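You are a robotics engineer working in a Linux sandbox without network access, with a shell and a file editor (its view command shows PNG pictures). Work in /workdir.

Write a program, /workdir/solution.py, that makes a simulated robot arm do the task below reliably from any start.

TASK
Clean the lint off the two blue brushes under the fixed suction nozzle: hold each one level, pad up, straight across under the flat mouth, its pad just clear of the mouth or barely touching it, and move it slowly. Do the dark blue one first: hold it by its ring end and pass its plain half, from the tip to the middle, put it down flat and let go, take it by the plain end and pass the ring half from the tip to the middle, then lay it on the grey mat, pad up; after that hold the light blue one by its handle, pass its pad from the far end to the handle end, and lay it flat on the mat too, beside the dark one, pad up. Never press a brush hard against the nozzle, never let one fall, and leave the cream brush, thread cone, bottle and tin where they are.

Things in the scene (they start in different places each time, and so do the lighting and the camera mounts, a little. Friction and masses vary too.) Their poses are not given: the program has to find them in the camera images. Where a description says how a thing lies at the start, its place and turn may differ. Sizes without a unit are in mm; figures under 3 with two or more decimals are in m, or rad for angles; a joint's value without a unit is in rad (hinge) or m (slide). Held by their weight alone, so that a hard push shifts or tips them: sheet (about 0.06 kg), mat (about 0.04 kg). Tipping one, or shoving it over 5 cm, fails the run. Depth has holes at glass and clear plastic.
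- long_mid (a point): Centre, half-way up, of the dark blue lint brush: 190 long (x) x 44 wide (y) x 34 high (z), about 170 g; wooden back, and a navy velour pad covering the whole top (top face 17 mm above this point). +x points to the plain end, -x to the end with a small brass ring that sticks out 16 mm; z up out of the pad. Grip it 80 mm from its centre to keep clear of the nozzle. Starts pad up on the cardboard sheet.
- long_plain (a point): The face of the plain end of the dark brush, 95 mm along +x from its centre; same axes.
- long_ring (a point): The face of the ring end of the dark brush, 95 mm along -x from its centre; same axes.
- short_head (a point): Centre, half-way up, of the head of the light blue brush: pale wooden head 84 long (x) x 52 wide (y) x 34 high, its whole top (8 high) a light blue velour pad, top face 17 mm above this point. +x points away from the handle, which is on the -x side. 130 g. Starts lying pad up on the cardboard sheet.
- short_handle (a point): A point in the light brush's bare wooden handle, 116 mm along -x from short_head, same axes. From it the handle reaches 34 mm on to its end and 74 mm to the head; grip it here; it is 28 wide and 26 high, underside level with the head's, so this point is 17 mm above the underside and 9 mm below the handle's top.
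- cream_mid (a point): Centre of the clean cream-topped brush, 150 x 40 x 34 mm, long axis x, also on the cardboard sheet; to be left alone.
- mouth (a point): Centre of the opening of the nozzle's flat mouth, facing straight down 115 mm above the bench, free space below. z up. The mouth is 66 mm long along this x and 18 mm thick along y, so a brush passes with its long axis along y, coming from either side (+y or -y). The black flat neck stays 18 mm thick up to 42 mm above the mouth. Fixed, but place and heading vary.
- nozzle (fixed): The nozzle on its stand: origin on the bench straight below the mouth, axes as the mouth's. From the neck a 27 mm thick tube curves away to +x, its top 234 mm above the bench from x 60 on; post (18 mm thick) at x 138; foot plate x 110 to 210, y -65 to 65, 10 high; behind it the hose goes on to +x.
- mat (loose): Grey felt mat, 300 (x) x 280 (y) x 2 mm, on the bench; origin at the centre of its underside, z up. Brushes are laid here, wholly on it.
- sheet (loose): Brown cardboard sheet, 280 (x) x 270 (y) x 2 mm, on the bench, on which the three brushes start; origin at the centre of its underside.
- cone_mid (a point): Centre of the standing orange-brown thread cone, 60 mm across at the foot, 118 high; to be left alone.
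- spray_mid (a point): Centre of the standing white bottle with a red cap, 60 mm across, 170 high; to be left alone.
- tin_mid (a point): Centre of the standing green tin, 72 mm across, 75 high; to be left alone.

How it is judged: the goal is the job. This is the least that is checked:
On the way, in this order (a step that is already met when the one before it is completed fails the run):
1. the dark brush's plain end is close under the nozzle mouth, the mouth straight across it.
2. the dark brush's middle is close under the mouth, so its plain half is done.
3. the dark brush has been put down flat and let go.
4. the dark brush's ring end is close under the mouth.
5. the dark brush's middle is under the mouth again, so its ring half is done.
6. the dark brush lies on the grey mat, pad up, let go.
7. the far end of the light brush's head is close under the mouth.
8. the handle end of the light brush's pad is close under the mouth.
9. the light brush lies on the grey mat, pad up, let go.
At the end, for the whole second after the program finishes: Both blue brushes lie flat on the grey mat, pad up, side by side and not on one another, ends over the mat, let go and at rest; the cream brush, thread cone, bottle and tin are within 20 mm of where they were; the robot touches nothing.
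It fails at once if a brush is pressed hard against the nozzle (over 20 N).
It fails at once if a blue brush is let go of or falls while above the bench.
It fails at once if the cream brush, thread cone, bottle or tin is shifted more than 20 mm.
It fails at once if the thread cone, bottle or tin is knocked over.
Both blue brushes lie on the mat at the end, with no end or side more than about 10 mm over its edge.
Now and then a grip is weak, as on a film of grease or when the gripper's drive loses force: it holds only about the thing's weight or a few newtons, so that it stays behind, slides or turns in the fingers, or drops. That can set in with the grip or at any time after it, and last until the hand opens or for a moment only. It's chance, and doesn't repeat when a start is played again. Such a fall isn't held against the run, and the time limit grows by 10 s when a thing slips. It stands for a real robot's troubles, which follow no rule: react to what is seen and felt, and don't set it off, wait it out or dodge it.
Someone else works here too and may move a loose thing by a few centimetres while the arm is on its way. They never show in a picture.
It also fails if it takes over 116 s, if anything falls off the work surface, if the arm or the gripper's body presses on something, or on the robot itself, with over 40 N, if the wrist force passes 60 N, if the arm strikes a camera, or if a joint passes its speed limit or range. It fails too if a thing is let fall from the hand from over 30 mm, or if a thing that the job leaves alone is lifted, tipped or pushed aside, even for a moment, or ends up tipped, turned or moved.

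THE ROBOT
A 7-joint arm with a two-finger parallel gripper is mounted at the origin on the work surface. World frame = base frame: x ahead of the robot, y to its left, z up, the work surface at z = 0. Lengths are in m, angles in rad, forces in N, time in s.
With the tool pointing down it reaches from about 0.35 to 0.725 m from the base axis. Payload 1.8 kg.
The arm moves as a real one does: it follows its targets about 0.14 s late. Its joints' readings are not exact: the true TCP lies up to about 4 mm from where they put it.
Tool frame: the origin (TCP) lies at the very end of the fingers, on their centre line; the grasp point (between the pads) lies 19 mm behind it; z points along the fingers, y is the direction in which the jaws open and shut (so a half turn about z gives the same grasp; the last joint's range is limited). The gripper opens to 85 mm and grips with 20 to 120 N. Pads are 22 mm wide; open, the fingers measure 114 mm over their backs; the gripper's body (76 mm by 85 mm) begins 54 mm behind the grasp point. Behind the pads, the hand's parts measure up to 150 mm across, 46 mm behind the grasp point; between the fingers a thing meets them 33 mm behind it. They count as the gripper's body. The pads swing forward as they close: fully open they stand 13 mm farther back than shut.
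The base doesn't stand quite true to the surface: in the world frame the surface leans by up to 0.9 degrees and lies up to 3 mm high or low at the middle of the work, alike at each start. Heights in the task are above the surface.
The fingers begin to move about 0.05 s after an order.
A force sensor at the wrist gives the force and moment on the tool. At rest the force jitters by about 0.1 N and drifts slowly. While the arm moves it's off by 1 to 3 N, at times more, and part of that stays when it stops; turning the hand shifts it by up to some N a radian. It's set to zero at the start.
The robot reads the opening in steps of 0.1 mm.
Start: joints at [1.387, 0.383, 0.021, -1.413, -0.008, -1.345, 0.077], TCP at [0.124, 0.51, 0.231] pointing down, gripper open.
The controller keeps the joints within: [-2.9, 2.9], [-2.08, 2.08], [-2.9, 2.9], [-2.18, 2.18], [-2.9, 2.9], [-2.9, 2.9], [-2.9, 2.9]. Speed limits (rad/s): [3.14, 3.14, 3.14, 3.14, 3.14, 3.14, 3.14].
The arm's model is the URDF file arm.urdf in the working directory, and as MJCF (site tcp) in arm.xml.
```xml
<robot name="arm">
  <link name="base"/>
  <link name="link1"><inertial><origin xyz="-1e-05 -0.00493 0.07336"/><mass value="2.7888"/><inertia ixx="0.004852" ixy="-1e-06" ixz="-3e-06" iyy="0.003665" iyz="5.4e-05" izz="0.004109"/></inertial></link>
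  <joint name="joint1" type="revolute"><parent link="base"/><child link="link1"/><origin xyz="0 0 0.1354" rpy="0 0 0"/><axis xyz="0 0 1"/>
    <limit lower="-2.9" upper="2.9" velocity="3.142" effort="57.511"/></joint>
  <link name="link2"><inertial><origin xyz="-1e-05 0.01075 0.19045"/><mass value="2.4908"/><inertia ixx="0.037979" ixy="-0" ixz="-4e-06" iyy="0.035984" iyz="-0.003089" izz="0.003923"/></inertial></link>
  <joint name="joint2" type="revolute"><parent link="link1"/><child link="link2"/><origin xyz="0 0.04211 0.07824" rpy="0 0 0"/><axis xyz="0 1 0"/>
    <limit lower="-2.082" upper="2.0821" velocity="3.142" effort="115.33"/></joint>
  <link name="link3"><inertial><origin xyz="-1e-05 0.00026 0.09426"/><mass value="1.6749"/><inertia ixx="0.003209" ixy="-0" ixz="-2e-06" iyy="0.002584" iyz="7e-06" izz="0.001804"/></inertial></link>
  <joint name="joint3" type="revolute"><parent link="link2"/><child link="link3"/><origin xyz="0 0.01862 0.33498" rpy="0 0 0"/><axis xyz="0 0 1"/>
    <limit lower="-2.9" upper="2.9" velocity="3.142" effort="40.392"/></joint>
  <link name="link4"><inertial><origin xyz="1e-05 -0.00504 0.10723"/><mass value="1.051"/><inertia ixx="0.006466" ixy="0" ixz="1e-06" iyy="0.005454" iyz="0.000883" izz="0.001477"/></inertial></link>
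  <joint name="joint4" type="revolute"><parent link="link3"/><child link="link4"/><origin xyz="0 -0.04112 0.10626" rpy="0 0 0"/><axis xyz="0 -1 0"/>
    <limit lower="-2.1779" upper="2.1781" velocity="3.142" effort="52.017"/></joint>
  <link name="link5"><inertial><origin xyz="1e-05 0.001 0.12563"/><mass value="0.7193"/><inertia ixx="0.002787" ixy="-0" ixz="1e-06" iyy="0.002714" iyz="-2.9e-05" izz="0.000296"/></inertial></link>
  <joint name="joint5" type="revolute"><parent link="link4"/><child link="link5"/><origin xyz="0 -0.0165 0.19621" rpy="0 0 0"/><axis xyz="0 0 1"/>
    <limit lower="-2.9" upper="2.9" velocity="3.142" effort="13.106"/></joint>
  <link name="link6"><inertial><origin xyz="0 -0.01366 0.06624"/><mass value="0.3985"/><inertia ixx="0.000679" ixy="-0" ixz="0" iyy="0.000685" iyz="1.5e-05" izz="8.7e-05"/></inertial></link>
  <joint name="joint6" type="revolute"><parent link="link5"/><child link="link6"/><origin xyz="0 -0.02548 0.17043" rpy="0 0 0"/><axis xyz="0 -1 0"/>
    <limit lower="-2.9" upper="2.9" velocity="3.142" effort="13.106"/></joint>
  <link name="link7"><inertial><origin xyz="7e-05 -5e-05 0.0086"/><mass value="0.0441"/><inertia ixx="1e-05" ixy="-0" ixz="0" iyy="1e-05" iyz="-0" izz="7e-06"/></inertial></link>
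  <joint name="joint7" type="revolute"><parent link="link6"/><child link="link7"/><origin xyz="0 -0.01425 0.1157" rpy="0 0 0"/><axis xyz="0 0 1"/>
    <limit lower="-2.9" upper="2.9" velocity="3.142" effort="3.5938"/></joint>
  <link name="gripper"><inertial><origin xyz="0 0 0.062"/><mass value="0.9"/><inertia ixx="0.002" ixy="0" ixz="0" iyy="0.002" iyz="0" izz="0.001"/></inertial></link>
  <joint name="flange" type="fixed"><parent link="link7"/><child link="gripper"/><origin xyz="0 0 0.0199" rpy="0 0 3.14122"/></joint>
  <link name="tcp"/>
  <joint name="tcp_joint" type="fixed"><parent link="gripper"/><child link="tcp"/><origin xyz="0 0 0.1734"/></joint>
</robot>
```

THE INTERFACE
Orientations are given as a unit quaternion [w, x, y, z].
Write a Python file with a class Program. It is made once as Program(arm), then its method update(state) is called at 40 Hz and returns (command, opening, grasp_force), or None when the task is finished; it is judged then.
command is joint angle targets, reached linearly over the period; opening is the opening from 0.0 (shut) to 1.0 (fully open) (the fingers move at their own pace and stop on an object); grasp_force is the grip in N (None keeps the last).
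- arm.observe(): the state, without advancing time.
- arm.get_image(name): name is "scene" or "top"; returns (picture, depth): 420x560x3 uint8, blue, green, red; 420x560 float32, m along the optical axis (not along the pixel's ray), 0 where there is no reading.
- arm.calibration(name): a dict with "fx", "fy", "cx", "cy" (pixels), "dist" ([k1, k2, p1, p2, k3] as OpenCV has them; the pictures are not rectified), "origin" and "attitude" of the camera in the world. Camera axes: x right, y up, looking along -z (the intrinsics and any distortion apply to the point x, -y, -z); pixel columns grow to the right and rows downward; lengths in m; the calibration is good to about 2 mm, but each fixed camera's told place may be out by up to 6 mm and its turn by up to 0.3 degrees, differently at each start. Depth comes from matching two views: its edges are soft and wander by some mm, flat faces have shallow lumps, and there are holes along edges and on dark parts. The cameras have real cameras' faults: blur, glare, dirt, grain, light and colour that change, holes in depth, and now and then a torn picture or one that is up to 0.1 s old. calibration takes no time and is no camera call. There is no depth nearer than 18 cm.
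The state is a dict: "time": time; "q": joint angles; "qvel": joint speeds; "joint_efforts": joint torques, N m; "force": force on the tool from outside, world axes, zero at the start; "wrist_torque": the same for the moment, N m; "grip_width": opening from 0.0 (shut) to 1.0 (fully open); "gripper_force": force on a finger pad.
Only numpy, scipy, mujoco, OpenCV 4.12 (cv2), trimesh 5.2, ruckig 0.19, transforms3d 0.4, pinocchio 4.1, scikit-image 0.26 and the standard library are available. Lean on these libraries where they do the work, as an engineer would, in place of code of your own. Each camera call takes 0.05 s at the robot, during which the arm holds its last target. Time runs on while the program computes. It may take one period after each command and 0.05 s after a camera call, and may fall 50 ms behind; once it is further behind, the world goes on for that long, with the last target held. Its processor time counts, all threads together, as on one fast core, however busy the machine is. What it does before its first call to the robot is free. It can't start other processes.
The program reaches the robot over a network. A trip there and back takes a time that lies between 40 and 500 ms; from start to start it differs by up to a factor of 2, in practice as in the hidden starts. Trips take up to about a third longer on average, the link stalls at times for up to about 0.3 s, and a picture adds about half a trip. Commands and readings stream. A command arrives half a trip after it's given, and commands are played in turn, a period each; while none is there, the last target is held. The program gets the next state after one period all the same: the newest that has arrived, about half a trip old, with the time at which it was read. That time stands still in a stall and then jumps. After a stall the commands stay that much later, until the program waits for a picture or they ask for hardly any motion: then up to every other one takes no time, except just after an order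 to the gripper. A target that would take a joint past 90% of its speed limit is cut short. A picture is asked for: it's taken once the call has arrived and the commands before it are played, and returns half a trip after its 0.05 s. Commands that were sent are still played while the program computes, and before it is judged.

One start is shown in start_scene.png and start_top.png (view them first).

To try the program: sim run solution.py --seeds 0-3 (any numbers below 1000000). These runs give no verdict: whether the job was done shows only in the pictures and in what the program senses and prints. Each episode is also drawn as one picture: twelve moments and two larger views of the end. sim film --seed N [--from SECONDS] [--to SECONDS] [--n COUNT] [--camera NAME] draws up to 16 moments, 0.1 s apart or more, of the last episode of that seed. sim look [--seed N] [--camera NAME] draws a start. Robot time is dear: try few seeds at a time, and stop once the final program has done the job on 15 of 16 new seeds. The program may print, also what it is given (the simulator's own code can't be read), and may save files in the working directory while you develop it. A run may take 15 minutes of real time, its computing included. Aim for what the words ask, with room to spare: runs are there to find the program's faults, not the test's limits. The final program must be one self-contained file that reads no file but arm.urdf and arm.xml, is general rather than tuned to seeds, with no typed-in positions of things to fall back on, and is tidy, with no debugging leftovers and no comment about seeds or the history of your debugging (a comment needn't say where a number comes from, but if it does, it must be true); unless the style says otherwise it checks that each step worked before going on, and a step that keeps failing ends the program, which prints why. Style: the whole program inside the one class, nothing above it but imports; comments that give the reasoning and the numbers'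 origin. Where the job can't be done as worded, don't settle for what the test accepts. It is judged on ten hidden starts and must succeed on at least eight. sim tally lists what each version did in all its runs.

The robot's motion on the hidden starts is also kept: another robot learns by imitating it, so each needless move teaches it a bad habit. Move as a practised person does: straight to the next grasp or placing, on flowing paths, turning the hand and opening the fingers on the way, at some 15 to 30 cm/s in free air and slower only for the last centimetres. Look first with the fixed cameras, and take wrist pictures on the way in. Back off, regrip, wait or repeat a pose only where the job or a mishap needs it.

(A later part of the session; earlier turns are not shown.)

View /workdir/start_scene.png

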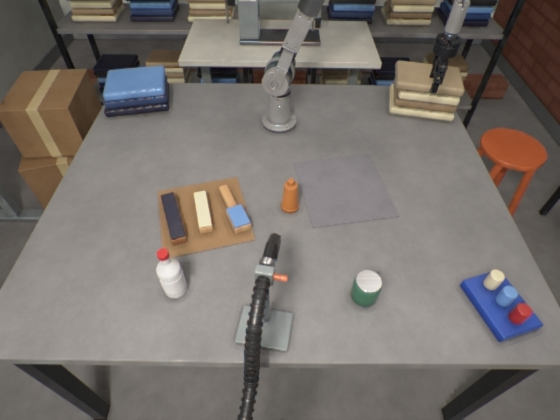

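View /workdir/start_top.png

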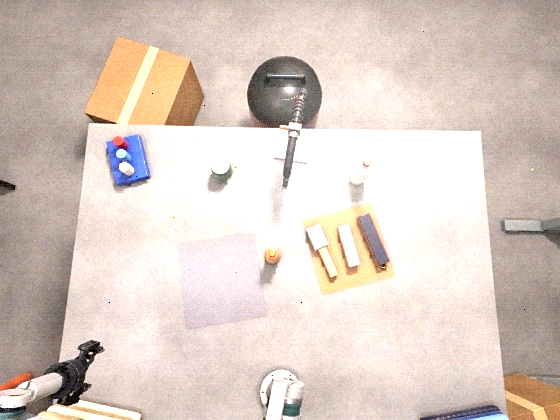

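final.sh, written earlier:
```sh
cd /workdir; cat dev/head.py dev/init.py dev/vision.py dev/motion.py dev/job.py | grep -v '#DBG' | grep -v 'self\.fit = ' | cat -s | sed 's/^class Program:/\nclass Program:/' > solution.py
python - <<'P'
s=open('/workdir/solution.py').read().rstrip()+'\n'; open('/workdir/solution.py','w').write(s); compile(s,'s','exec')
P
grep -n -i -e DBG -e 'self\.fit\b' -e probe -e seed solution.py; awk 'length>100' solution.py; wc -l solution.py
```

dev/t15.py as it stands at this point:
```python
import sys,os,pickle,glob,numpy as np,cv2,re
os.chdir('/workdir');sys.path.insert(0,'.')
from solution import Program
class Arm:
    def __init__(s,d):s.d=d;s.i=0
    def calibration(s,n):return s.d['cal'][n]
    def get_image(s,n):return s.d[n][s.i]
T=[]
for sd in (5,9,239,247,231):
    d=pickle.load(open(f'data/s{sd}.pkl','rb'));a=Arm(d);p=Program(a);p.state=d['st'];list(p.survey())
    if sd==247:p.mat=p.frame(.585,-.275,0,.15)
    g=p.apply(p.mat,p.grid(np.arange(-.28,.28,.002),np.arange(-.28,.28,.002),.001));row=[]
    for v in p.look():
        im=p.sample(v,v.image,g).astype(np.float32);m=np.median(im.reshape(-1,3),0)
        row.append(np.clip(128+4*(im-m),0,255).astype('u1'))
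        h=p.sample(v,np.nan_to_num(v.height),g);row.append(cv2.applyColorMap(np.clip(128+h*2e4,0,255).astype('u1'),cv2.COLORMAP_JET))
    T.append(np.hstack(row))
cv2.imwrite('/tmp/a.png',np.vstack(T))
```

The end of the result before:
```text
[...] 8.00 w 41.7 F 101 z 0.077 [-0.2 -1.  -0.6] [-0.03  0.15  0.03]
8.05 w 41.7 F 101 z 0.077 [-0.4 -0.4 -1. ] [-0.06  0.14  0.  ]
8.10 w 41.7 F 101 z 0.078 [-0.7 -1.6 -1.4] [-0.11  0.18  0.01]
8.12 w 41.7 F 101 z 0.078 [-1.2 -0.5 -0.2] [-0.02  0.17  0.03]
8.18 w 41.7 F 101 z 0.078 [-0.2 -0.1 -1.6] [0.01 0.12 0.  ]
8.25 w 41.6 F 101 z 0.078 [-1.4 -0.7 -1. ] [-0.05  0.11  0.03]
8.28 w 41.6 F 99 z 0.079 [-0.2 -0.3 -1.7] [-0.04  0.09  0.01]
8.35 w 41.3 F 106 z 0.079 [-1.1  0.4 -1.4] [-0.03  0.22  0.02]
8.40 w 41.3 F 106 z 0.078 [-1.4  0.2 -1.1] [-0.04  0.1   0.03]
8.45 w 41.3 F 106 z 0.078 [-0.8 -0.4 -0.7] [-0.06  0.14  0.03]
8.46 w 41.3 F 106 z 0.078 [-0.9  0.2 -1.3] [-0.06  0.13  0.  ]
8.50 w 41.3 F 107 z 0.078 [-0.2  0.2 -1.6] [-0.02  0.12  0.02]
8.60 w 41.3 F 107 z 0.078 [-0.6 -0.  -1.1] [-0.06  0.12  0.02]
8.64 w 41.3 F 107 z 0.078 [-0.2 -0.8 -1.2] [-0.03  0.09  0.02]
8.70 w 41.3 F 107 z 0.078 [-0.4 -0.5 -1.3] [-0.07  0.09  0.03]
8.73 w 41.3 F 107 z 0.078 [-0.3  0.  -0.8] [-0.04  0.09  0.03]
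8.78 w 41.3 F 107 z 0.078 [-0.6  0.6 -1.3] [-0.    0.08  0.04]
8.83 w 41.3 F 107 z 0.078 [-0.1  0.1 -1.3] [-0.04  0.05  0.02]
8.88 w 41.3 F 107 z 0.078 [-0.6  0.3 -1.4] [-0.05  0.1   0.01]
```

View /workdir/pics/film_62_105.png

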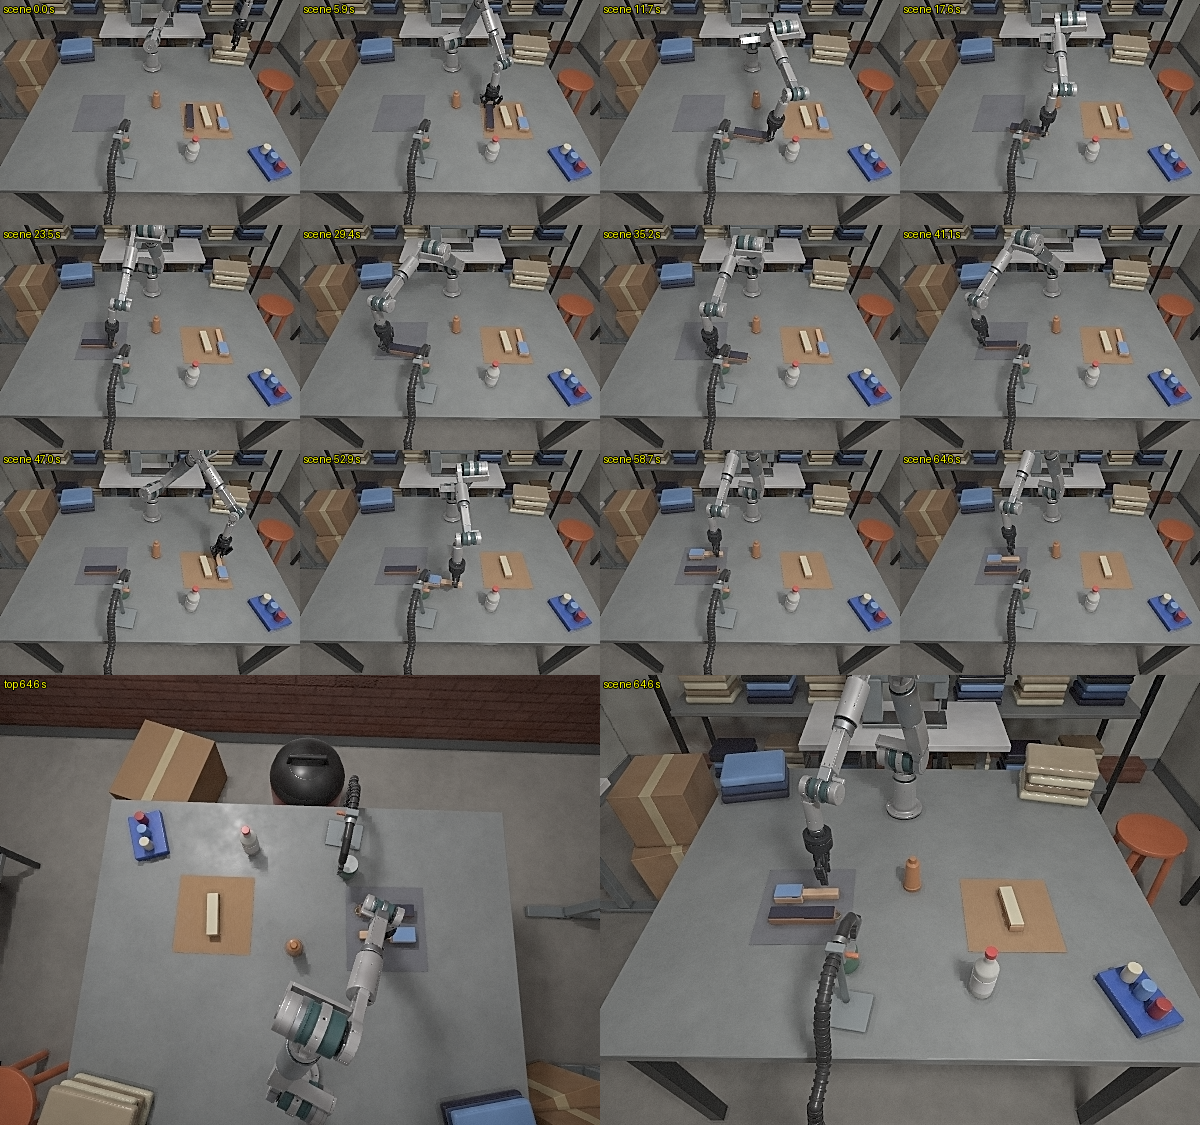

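```bash
cd /workdir; sh dev/final.sh; md5sum solution.py; sim run solution.py --seeds 110-115 | grep -v printed; sim tally | tail -1
```

```text
355:        Returns the x of the points probed and the offsets. They keep 10 mm inside the pad,
1510 solution.py
26e0427237ef77616052500cdb0bd993  solution.py
seed 110: ran (61.74 s, 1.15 s of it while the program computed)
  peaks (forces smoothed over 0.04 s; joint_speed as a share of its limit): {'wrist_N': 11.71, 'joint_speed': 0.39}
      15.2 s  passed the dark brush, held -80 mm from its pad's middle
      33.6 s  passed the dark brush, held +80 mm from its pad's middle
      44.1 s  the light brush has shifted in the fingers
      52.8 s  passed the light brush, held -120 mm from its pad's middle
      59.9 s  both brushes are cleaned and lie on the mat
seed 111: ran (55.05 s, 1.52 s of it while the program computed)
  peaks (forces smoothed over 0.04 s; joint_speed as a share of its limit): {'wrist_N': 7.92, 'joint_speed': 0.54}
      13.8 s  passed the dark brush, held -80 mm from its pad's middle
      29.6 s  passed the dark brush, held +80 mm from its pad's middle
      46.2 s  passed the light brush, held -120 mm from its pad's middle
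      52.6 s  both brushes are cleaned and lie on the mat
seed 112: ran (54.93 s, 0.87 s of it while the program computed)
  peaks (forces smoothed over 0.04 s; joint_speed as a share of its limit): {'wrist_N': 9.84, 'joint_speed': 0.53}
      14.5 s  passed the dark brush, held -80 mm from its pad's middle
      30.0 s  passed the dark brush, held +80 mm from its pad's middle
      48.0 s  passed the light brush, held -120 mm from its pad's middle
      52.8 s  both brushes are cleaned and lie on the mat
seed 113: ran (56.75 s, 1.46 s of it while the program computed)
  peaks (forces smoothed over 0.04 s; joint_speed as a share of its limit): {'wrist_N': 8.27, 'joint_speed': 0.62}
      14.1 s  passed the dark brush, held -80 mm from its pad's middle
      30.6 s  passed the dark brush, held +80 mm from its pad's middle
      50.0 s  passed the light brush, held -120 mm from its pad's middle
      54.8 s  both brushes are cleaned and lie on the mat
seed 114: ran (52.46 s, 1.33 s of it while the program computed)
  peaks (forces smoothed over 0.04 s; joint_speed as a share of its limit): {'wrist_N': 8.29, 'joint_speed': 0.58}
      14.3 s  passed the dark brush, held -80 mm from its pad's middle
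      29.1 s  passed the dark brush, held +80 mm from its pad's middle
      44.5 s  passed the light brush, held -120 mm from its pad's middle
      50.2 s  both brushes are cleaned and lie on the mat
seed 115: ran (58.26 s, 1.13 s of it while the program computed)
  peaks (forces smoothed over 0.04 s; joint_speed as a share of its limit): {'wrist_N': 11.45, 'joint_speed': 0.39}
      15.6 s  passed the dark brush, held -80 mm from its pad's middle
      33.1 s  passed the dark brush, held +80 mm from its pad's middle
      51.4 s  passed the light brush, held -120 mm from its pad's middle
      56.5 s  both brushes are cleaned and lie on the mat
seed 110 drawn, picture: /workdir/pics/film_70_110.png
seed 111 drawn, picture: /workdir/pics/film_70_111.png
seed 112 drawn, picture: /workdir/pics/film_70_112.png
seed 113 drawn, picture: /workdir/pics/film_70_113.png
seed 114 drawn, picture: /workdir/pics/film_70_114.png
seed 115 drawn, picture: /workdir/pics/film_70_115.png
6 run
version 11, solution.py as it stands: 6 runs, on seeds 110-115; peak wrist force 12 N, highest fall 0 mm, largest shift of a thing to be left alone 1 mm
```

```bash
cd /workdir; cat > dev/mont.py <<'P'
import cv2,numpy as np,sys,glob
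T=[]
for s in sys.argv[1:]:
    f=max(glob.glob(f'/workdir/pics/film_*_{s}.png'),key=lambda f:int(f.split('_')[1]));im=cv2.imread(f)
    small=[im[r*225+30:r*225+190,c*300+50:c*300+250] for r in range(3) for c in range(4)]
    a=np.vstack([np.hstack(small[:6]),np.hstack(small[6:])]);b=im[675+110:675+430,640:1160].copy();cv2.putText(b,s,(5,20),0,.7,(0,255,255),2)
    T.append(np.hstack([a,b]))
cv2.imwrite('/tmp/a.png',np.vstack(T))
P
python dev/mont.py 110 111 112 113 114 115
```

View /tmp/a.png

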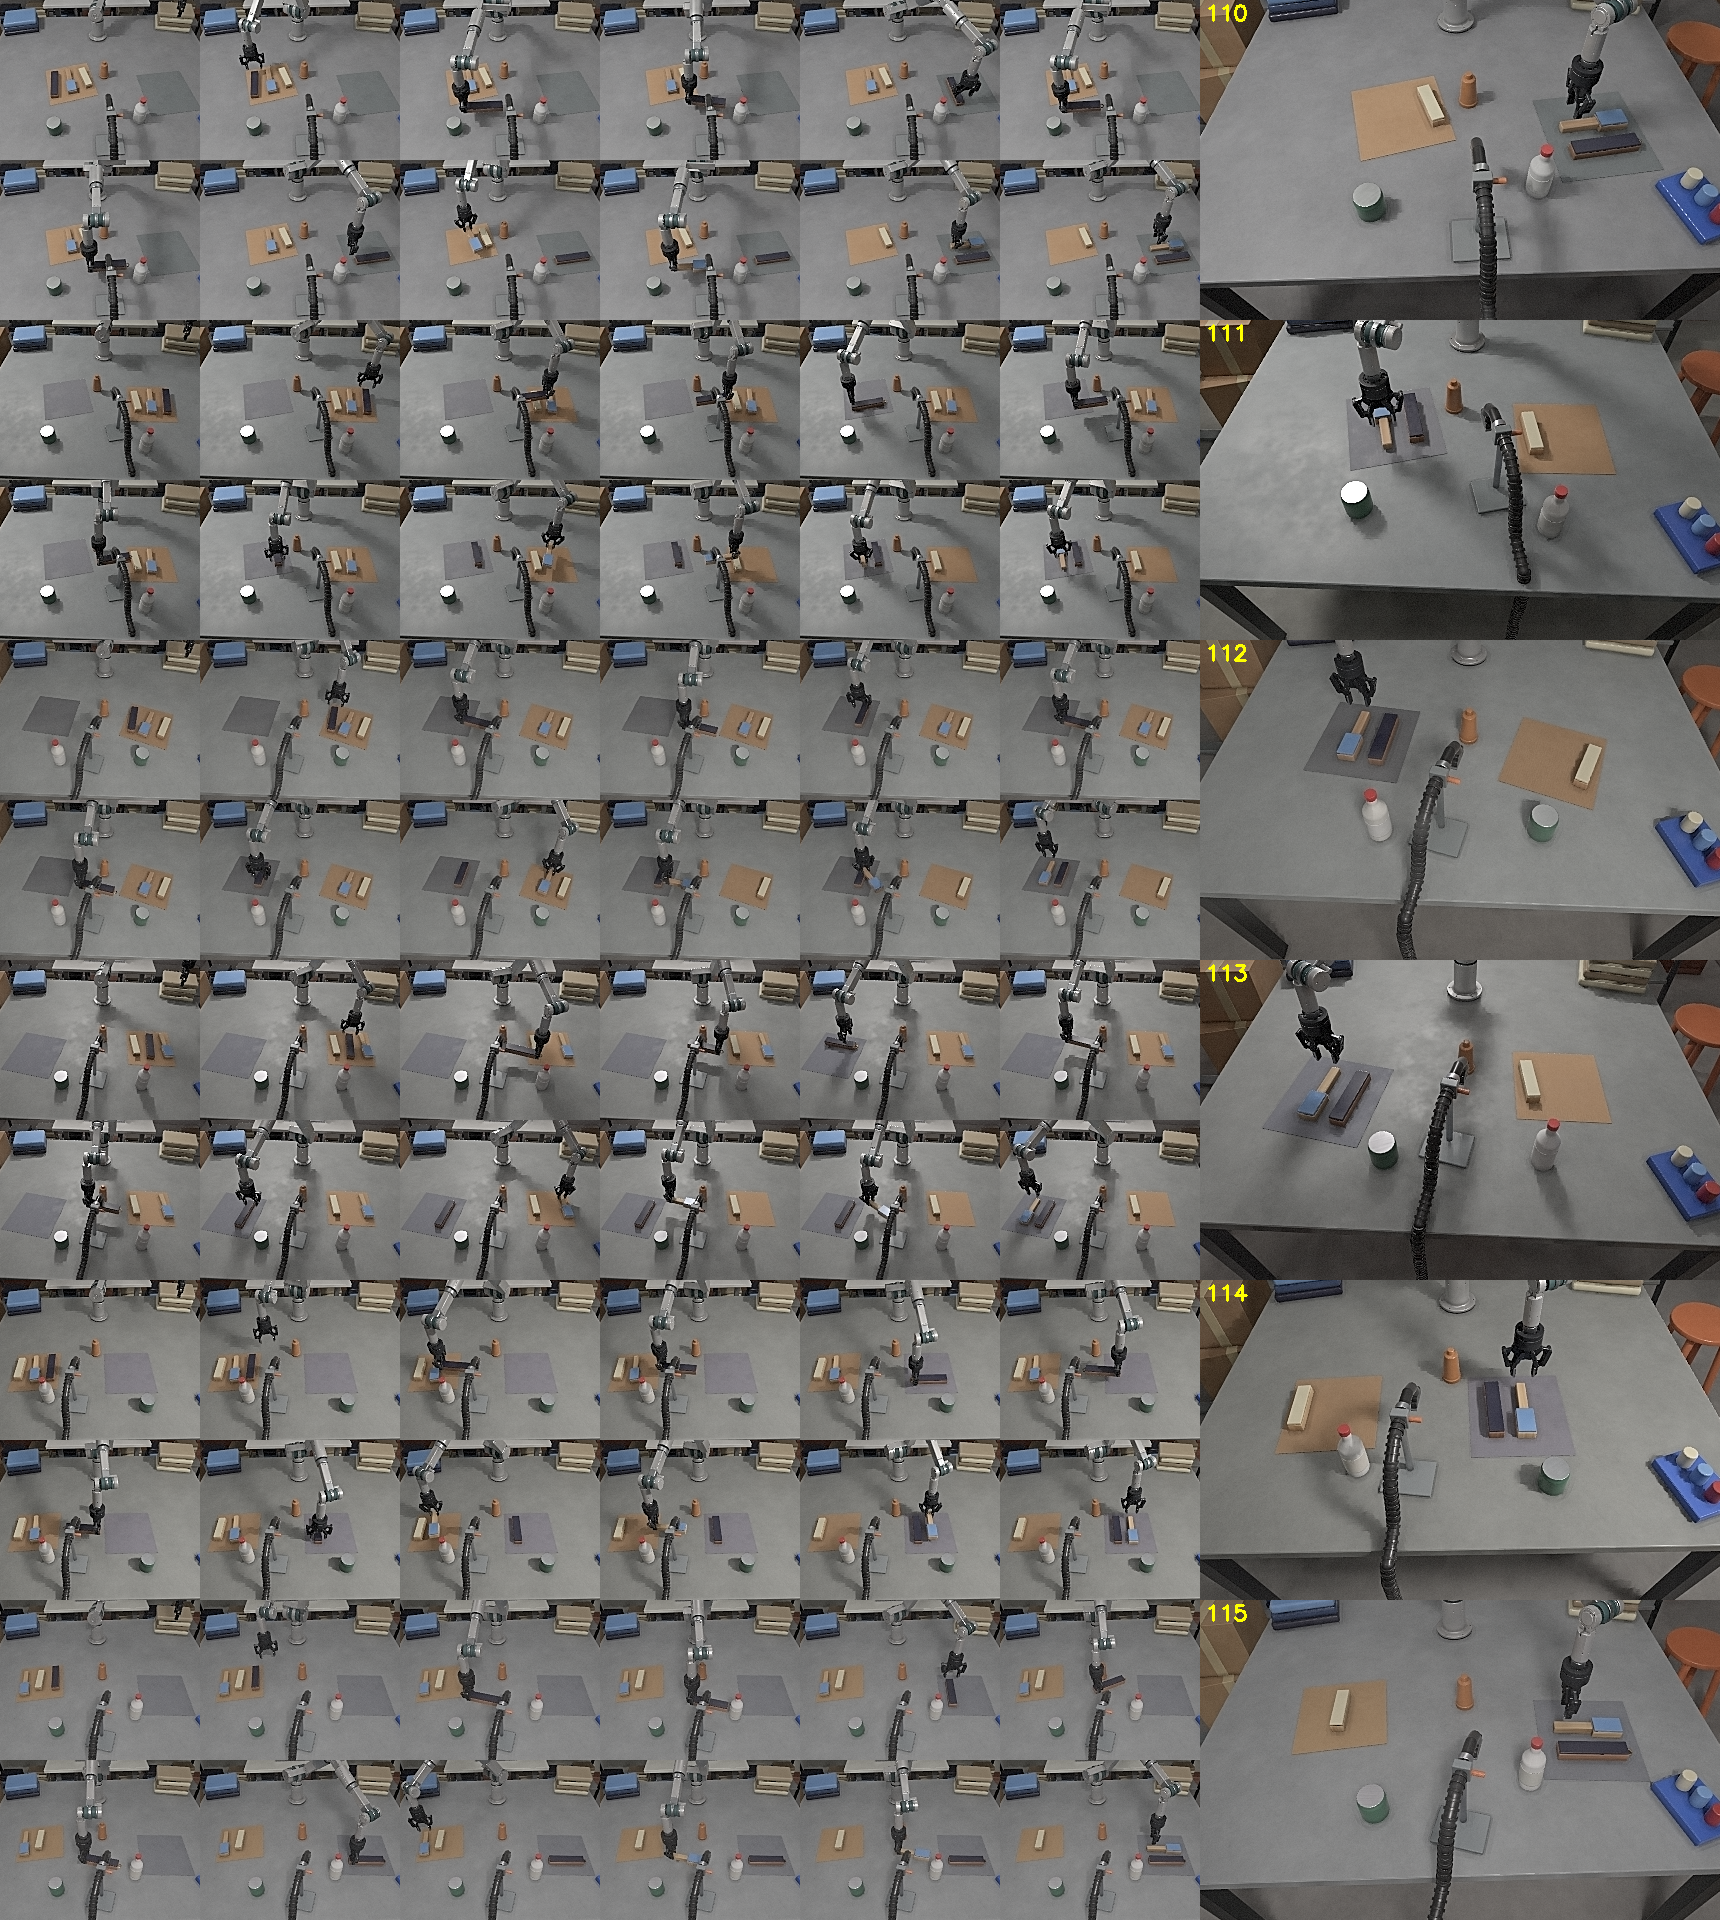

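```bash
cd /workdir; sim run solution.py --seeds 116-120 | grep -v -e printed -e drawn; sim tally | tail -1; python dev/mont.py 116 117 118 119 120
```

View /tmp/a.png

```text
seed 116: ran (52.93 s, 1.24 s of it while the program computed)
  peaks (forces smoothed over 0.04 s; joint_speed as a share of its limit): {'wrist_N': 9.39, 'joint_speed': 0.47}
      13.7 s  passed the dark brush, held -80 mm from its pad's middle
      29.4 s  passed the dark brush, held +80 mm from its pad's middle
      46.5 s  passed the light brush, held -120 mm from its pad's middle
      51.0 s  both brushes are cleaned and lie on the mat
seed 117: ran (55.58 s, 0.94 s of it while the program computed)
  peaks (forces smoothed over 0.04 s; joint_speed as a share of its limit): {'wrist_N': 8.76, 'joint_speed': 0.4}; upsets: ['mat was moved 29 mm at 16.6 s']
      14.0 s  passed the dark brush, held -80 mm from its pad's middle
      30.7 s  passed the dark brush, held +80 mm from its pad's middle
      48.1 s  passed the light brush, held -120 mm from its pad's middle
      53.6 s  both brushes are cleaned and lie on the mat
seed 118: ran (62.98 s, 1.24 s of it while the program computed)
  peaks (forces smoothed over 0.04 s; joint_speed as a share of its limit): {'wrist_N': 9.59, 'joint_speed': 0.45}; upsets: ['mat was moved 15 mm at 18.3 s']
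      15.9 s  passed the dark brush, held -80 mm from its pad's middle
      35.3 s  passed the dark brush, held +80 mm from its pad's middle
      54.6 s  passed the light brush, held -120 mm from its pad's middle
      61.0 s  both brushes are cleaned and lie on the mat
seed 119: ran (57.05 s, 0.97 s of it while the program computed)
  peaks (forces smoothed over 0.04 s; joint_speed as a share of its limit): {'wrist_N': 8.53, 'joint_speed': 0.4}; upsets: ['mat was moved 27 mm at 17.3 s']
      13.3 s  passed the dark brush, held -80 mm from its pad's middle
      30.8 s  passed the dark brush, held +80 mm from its pad's middle
      48.5 s  passed the light brush, held -120 mm from its pad's middle
      55.3 s  both brushes are cleaned and lie on the mat
seed 120: ran (55.74 s, 1.38 s of it while the program computed)
  peaks (forces smoothed over 0.04 s; joint_speed as a share of its limit): {'wrist_N': 7.95, 'joint_speed': 0.38}
      13.7 s  passed the dark brush, held -80 mm from its pad's middle
      30.6 s  passed the dark brush, held +80 mm from its pad's middle
      48.5 s  passed the light brush, held -120 mm from its pad's middle
      53.8 s  both brushes are cleaned and lie on the mat
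5 run
version 11, solution.py as it stands: 11 runs, on seeds 110-120; peak wrist force 12 N, highest fall 0 mm, largest shift of a thing to be left alone 1 mm
```

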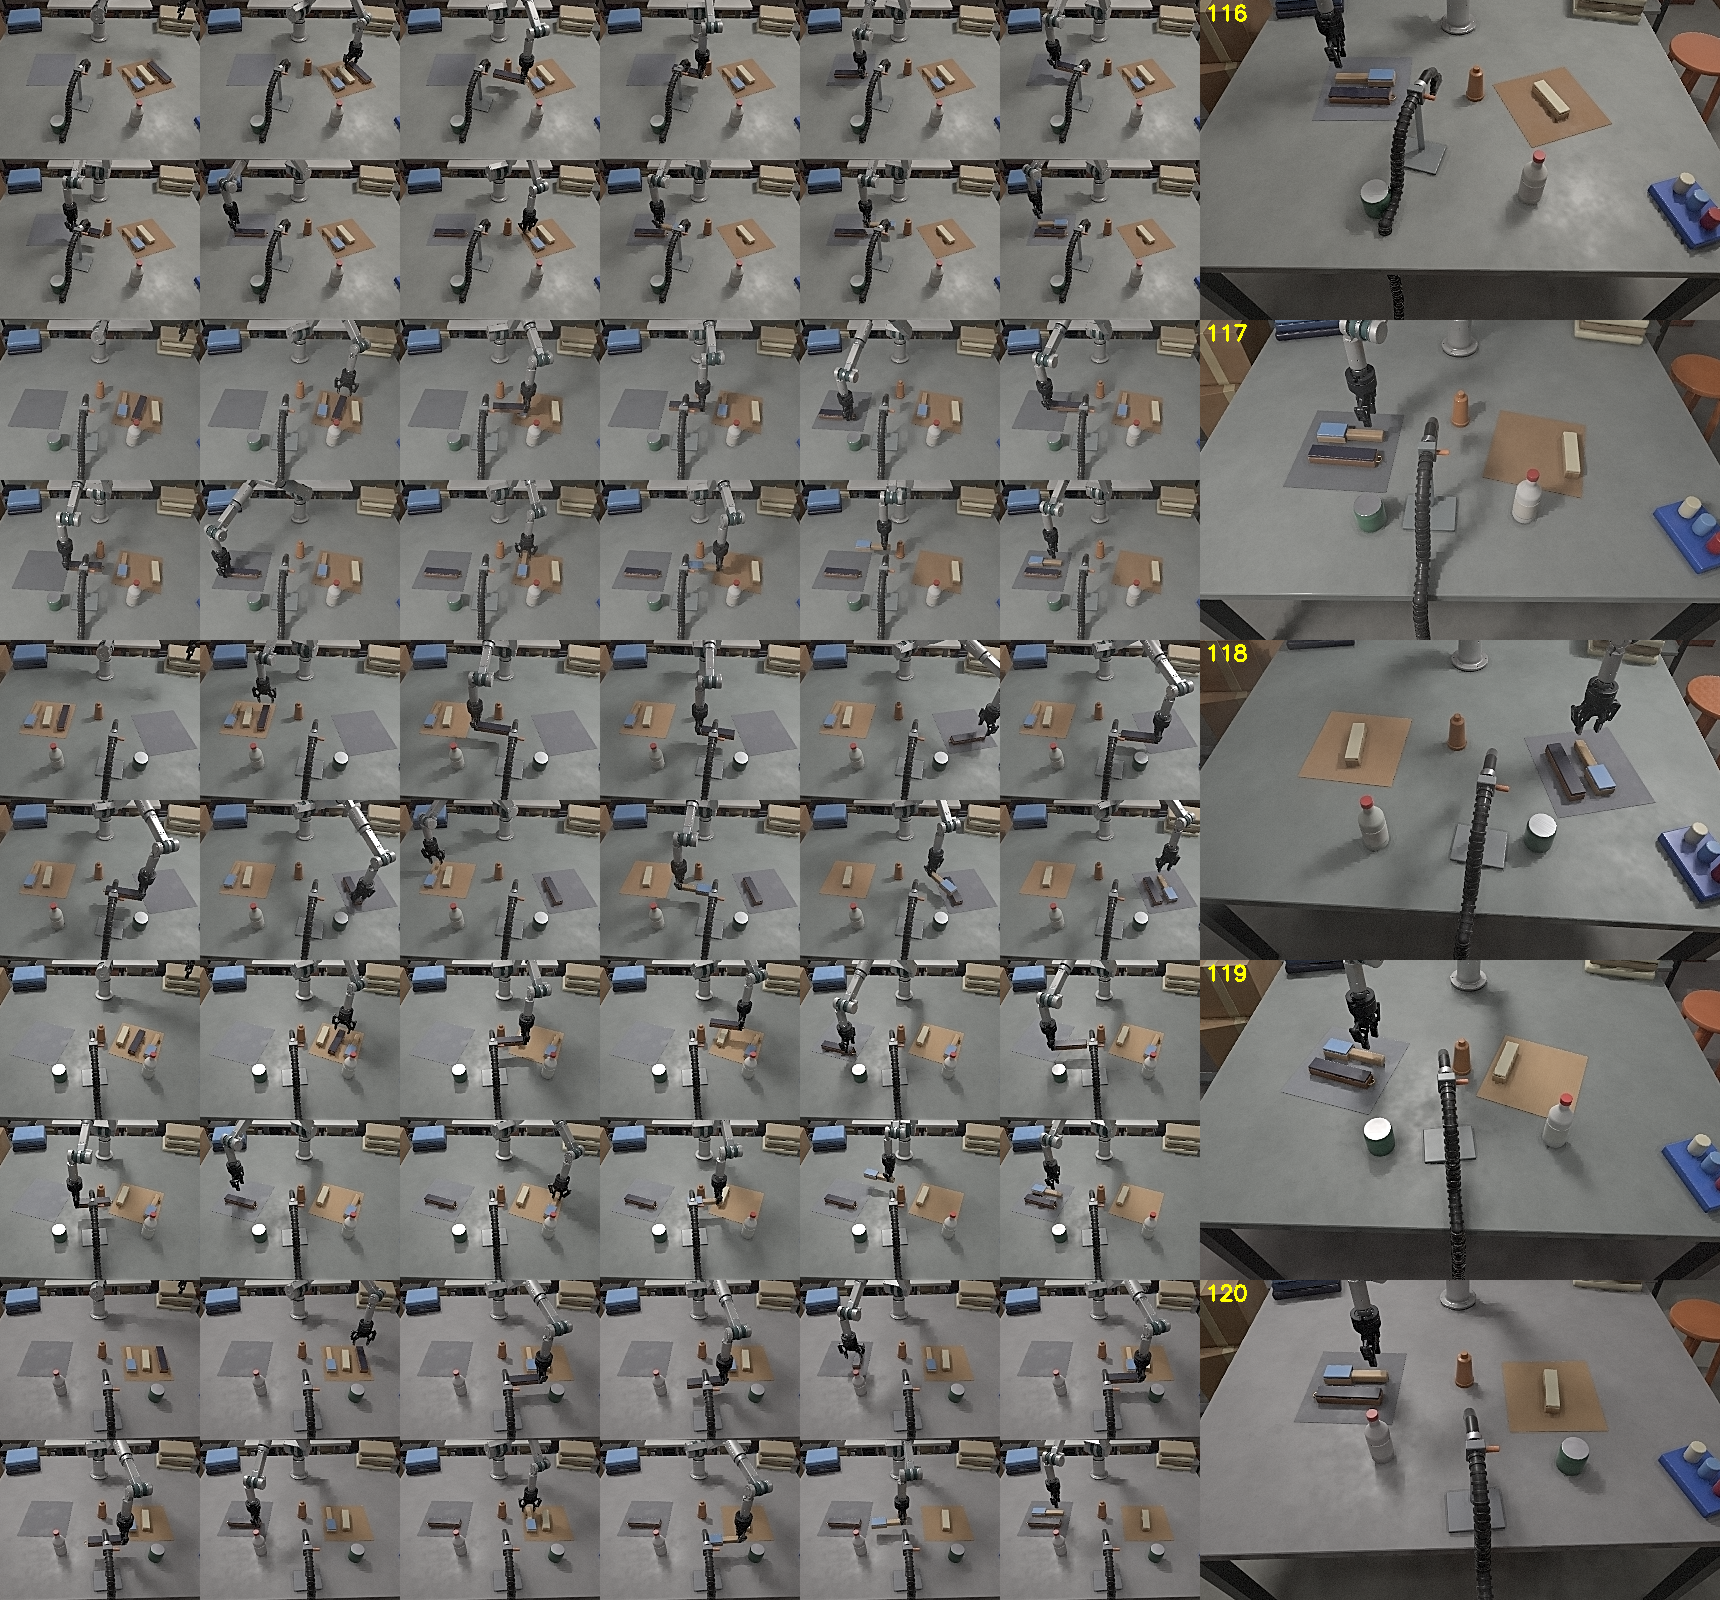

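```bash
cd /workdir; sim run solution.py --seeds 121-125 | grep -v -e printed -e drawn; sim tally | tail -1; python dev/mont.py 121 122 123 124 125
```

View /tmp/a.png

```text
seed 121: ran (55.25 s, 1.38 s of it while the program computed)
  peaks (forces smoothed over 0.04 s; joint_speed as a share of its limit): {'wrist_N': 7.3, 'joint_speed': 0.47}; upsets: ['mat was moved 15 mm at 17.5 s']
      13.6 s  passed the dark brush, held -80 mm from its pad's middle
      30.1 s  passed the dark brush, held +80 mm from its pad's middle
      48.7 s  passed the light brush, held -120 mm from its pad's middle
      53.4 s  both brushes are cleaned and lie on the mat
seed 122: ran (52.81 s, 1.1 s of it while the program computed)
  peaks (forces smoothed over 0.04 s; joint_speed as a share of its limit): {'wrist_N': 8.32, 'joint_speed': 0.37}; upsets: ['mat was moved 25 mm at 15.8 s']
      13.4 s  passed the dark brush, held -80 mm from its pad's middle
      29.1 s  passed the dark brush, held +80 mm from its pad's middle
      45.4 s  passed the light brush, held -120 mm from its pad's middle
      51.0 s  both brushes are cleaned and lie on the mat
seed 123: ran (53.34 s, 1.4 s of it while the program computed)
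  peaks (forces smoothed over 0.04 s; joint_speed as a share of its limit): {'wrist_N': 8.46, 'joint_speed': 0.42}; upsets: ['mat was moved 18 mm at 3.1 s']
      14.3 s  passed the dark brush, held -80 mm from its pad's middle
      30.7 s  passed the dark brush, held +80 mm from its pad's middle
      46.4 s  passed the light brush, held -120 mm from its pad's middle
      51.6 s  both brushes are cleaned and lie on the mat
seed 124: ran (54.76 s, 1.04 s of it while the program computed)
  peaks (forces smoothed over 0.04 s; joint_speed as a share of its limit): {'wrist_N': 8.97, 'joint_speed': 0.37}
      15.9 s  passed the dark brush, held -80 mm from its pad's middle
      30.6 s  passed the dark brush, held +80 mm from its pad's middle
      47.4 s  passed the light brush, held -120 mm from its pad's middle
      52.9 s  both brushes are cleaned and lie on the mat
seed 125: ran (56.41 s, 1.1 s of it while the program computed)
  peaks (forces smoothed over 0.04 s; joint_speed as a share of its limit): {'wrist_N': 10.42, 'joint_speed': 0.51}; upsets: ['mat was moved 32 mm at 8.0 s']
       7.8 s  the dark brush has shifted in the fingers
      16.3 s  passed the dark brush, held -80 mm from its pad's middle
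      33.2 s  passed the dark brush, held +80 mm from its pad's middle
      50.0 s  passed the light brush, held -120 mm from its pad's middle
      54.7 s  both brushes are cleaned and lie on the mat
5 run
version 11, solution.py as it stands: 16 runs, on seeds 110-125; peak wrist force 12 N, highest fall 0 mm, largest shift of a thing to be left alone 1 mm
```

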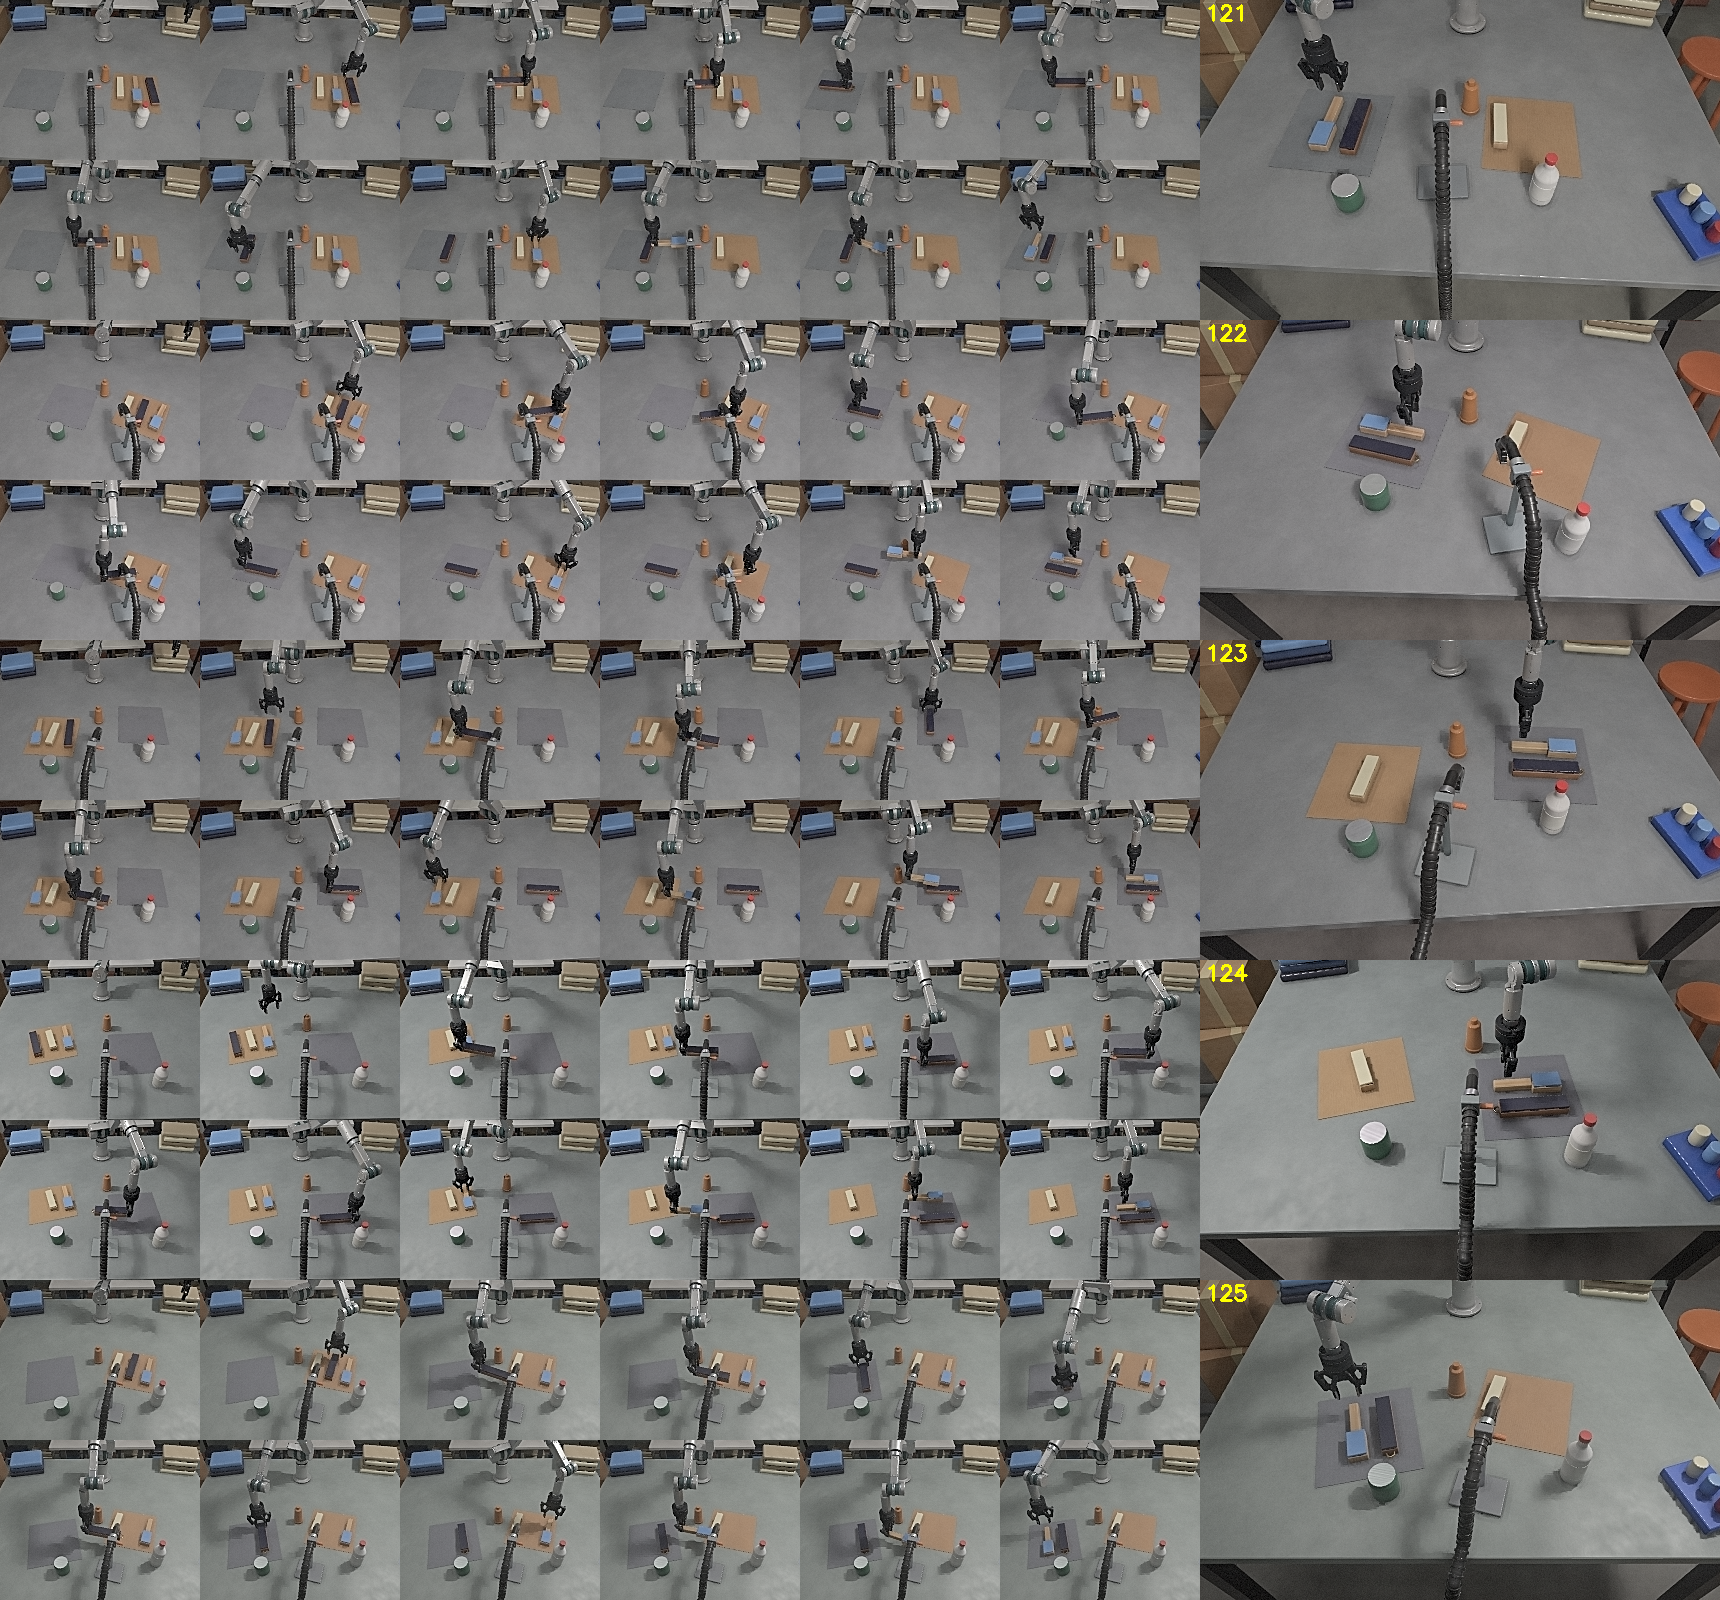

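```bash
cd /workdir; md5sum solution.py; sed -n 1,20p solution.py; grep -n -e 'open(' -e DBG -e pickle solution.py; grep -c '^[^ ]' solution.py; sim tally
```

```text
26e0427237ef77616052500cdb0bd993  solution.py
import itertools
from collections import Counter, deque
from types import SimpleNamespace

import cv2
import mujoco
import numpy as np
from scipy import ndimage, optimize
from scipy.interpolate import BSpline
from scipy.spatial import KDTree
from scipy.spatial.transform import Rotation


class Program:
    """Passes the two blue brushes under the suction nozzle and lays them on the mat.

    Everything is worked out in the bench frame (z = 0 on the bench), in m, rad, N and s.
    A hand pose is [x, y, z, yaw, pitch] of the TCP, the pitch being about the jaws' axis;
    poses of things are 4x4 matrices. The job is one generator that yields a command per tick.
    """
11
version 1, dev/capture.py: 4 runs, on seeds 0-3; peak wrist force 0 N, highest fall 0 mm, largest shift of a thing to be left alone 0 mm
version 2, dev/capture.py: 24 runs, on seeds 4-15,105,210,214,219,223,225,228,231,237,239,243,247; peak wrist force 0 N, highest fall 0 mm, largest shift of a thing to be left alone 0 mm
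version 3, dev/logged.py: 2 runs, on seeds 0-1; peak wrist force 9 N, highest fall 1 mm, largest shift of a thing to be left alone 0 mm
version 4, dev/logged.py: 4 runs, on seeds 2-5; peak wrist force 18 N, highest fall 63 mm, largest shift of a thing to be left alone 1 mm
version 5, dev/logged.py: 6 runs, on seeds 4-9; peak wrist force 43 N, highest fall 0 mm, largest shift of a thing to be left alone 1 mm
version 6, dev/logged.py: 6 runs, on seeds 10-15; peak wrist force 12 N, highest fall 0 mm, largest shift of a thing to be left alone 0 mm
version 7, dev/logged.py: 3 runs, on seeds 10-12; peak wrist force 12 N, highest fall 22 mm, largest shift of a thing to be left alone 62 mm
version 8, solution.py: 10 runs, on seeds 100-109; peak wrist force 12 N, highest fall 1 mm, largest shift of a thing to be left alone 1 mm
version 9, dev/logged.py: 2 runs, on seeds 104-105; peak wrist force 12 N, highest fall 2 mm, largest shift of a thing to be left alone 64 mm
version 10, dev/logged.py: 3 runs, on seeds 105,210,247; peak wrist force 12 N, highest fall 0 mm, largest shift of a thing to be left alone 0 mm
version 11, solution.py as it stands: 16 runs, on seeds 110-125; peak wrist force 12 N, highest fall 0 mm, largest shift of a thing to be left alone 1 mm
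```

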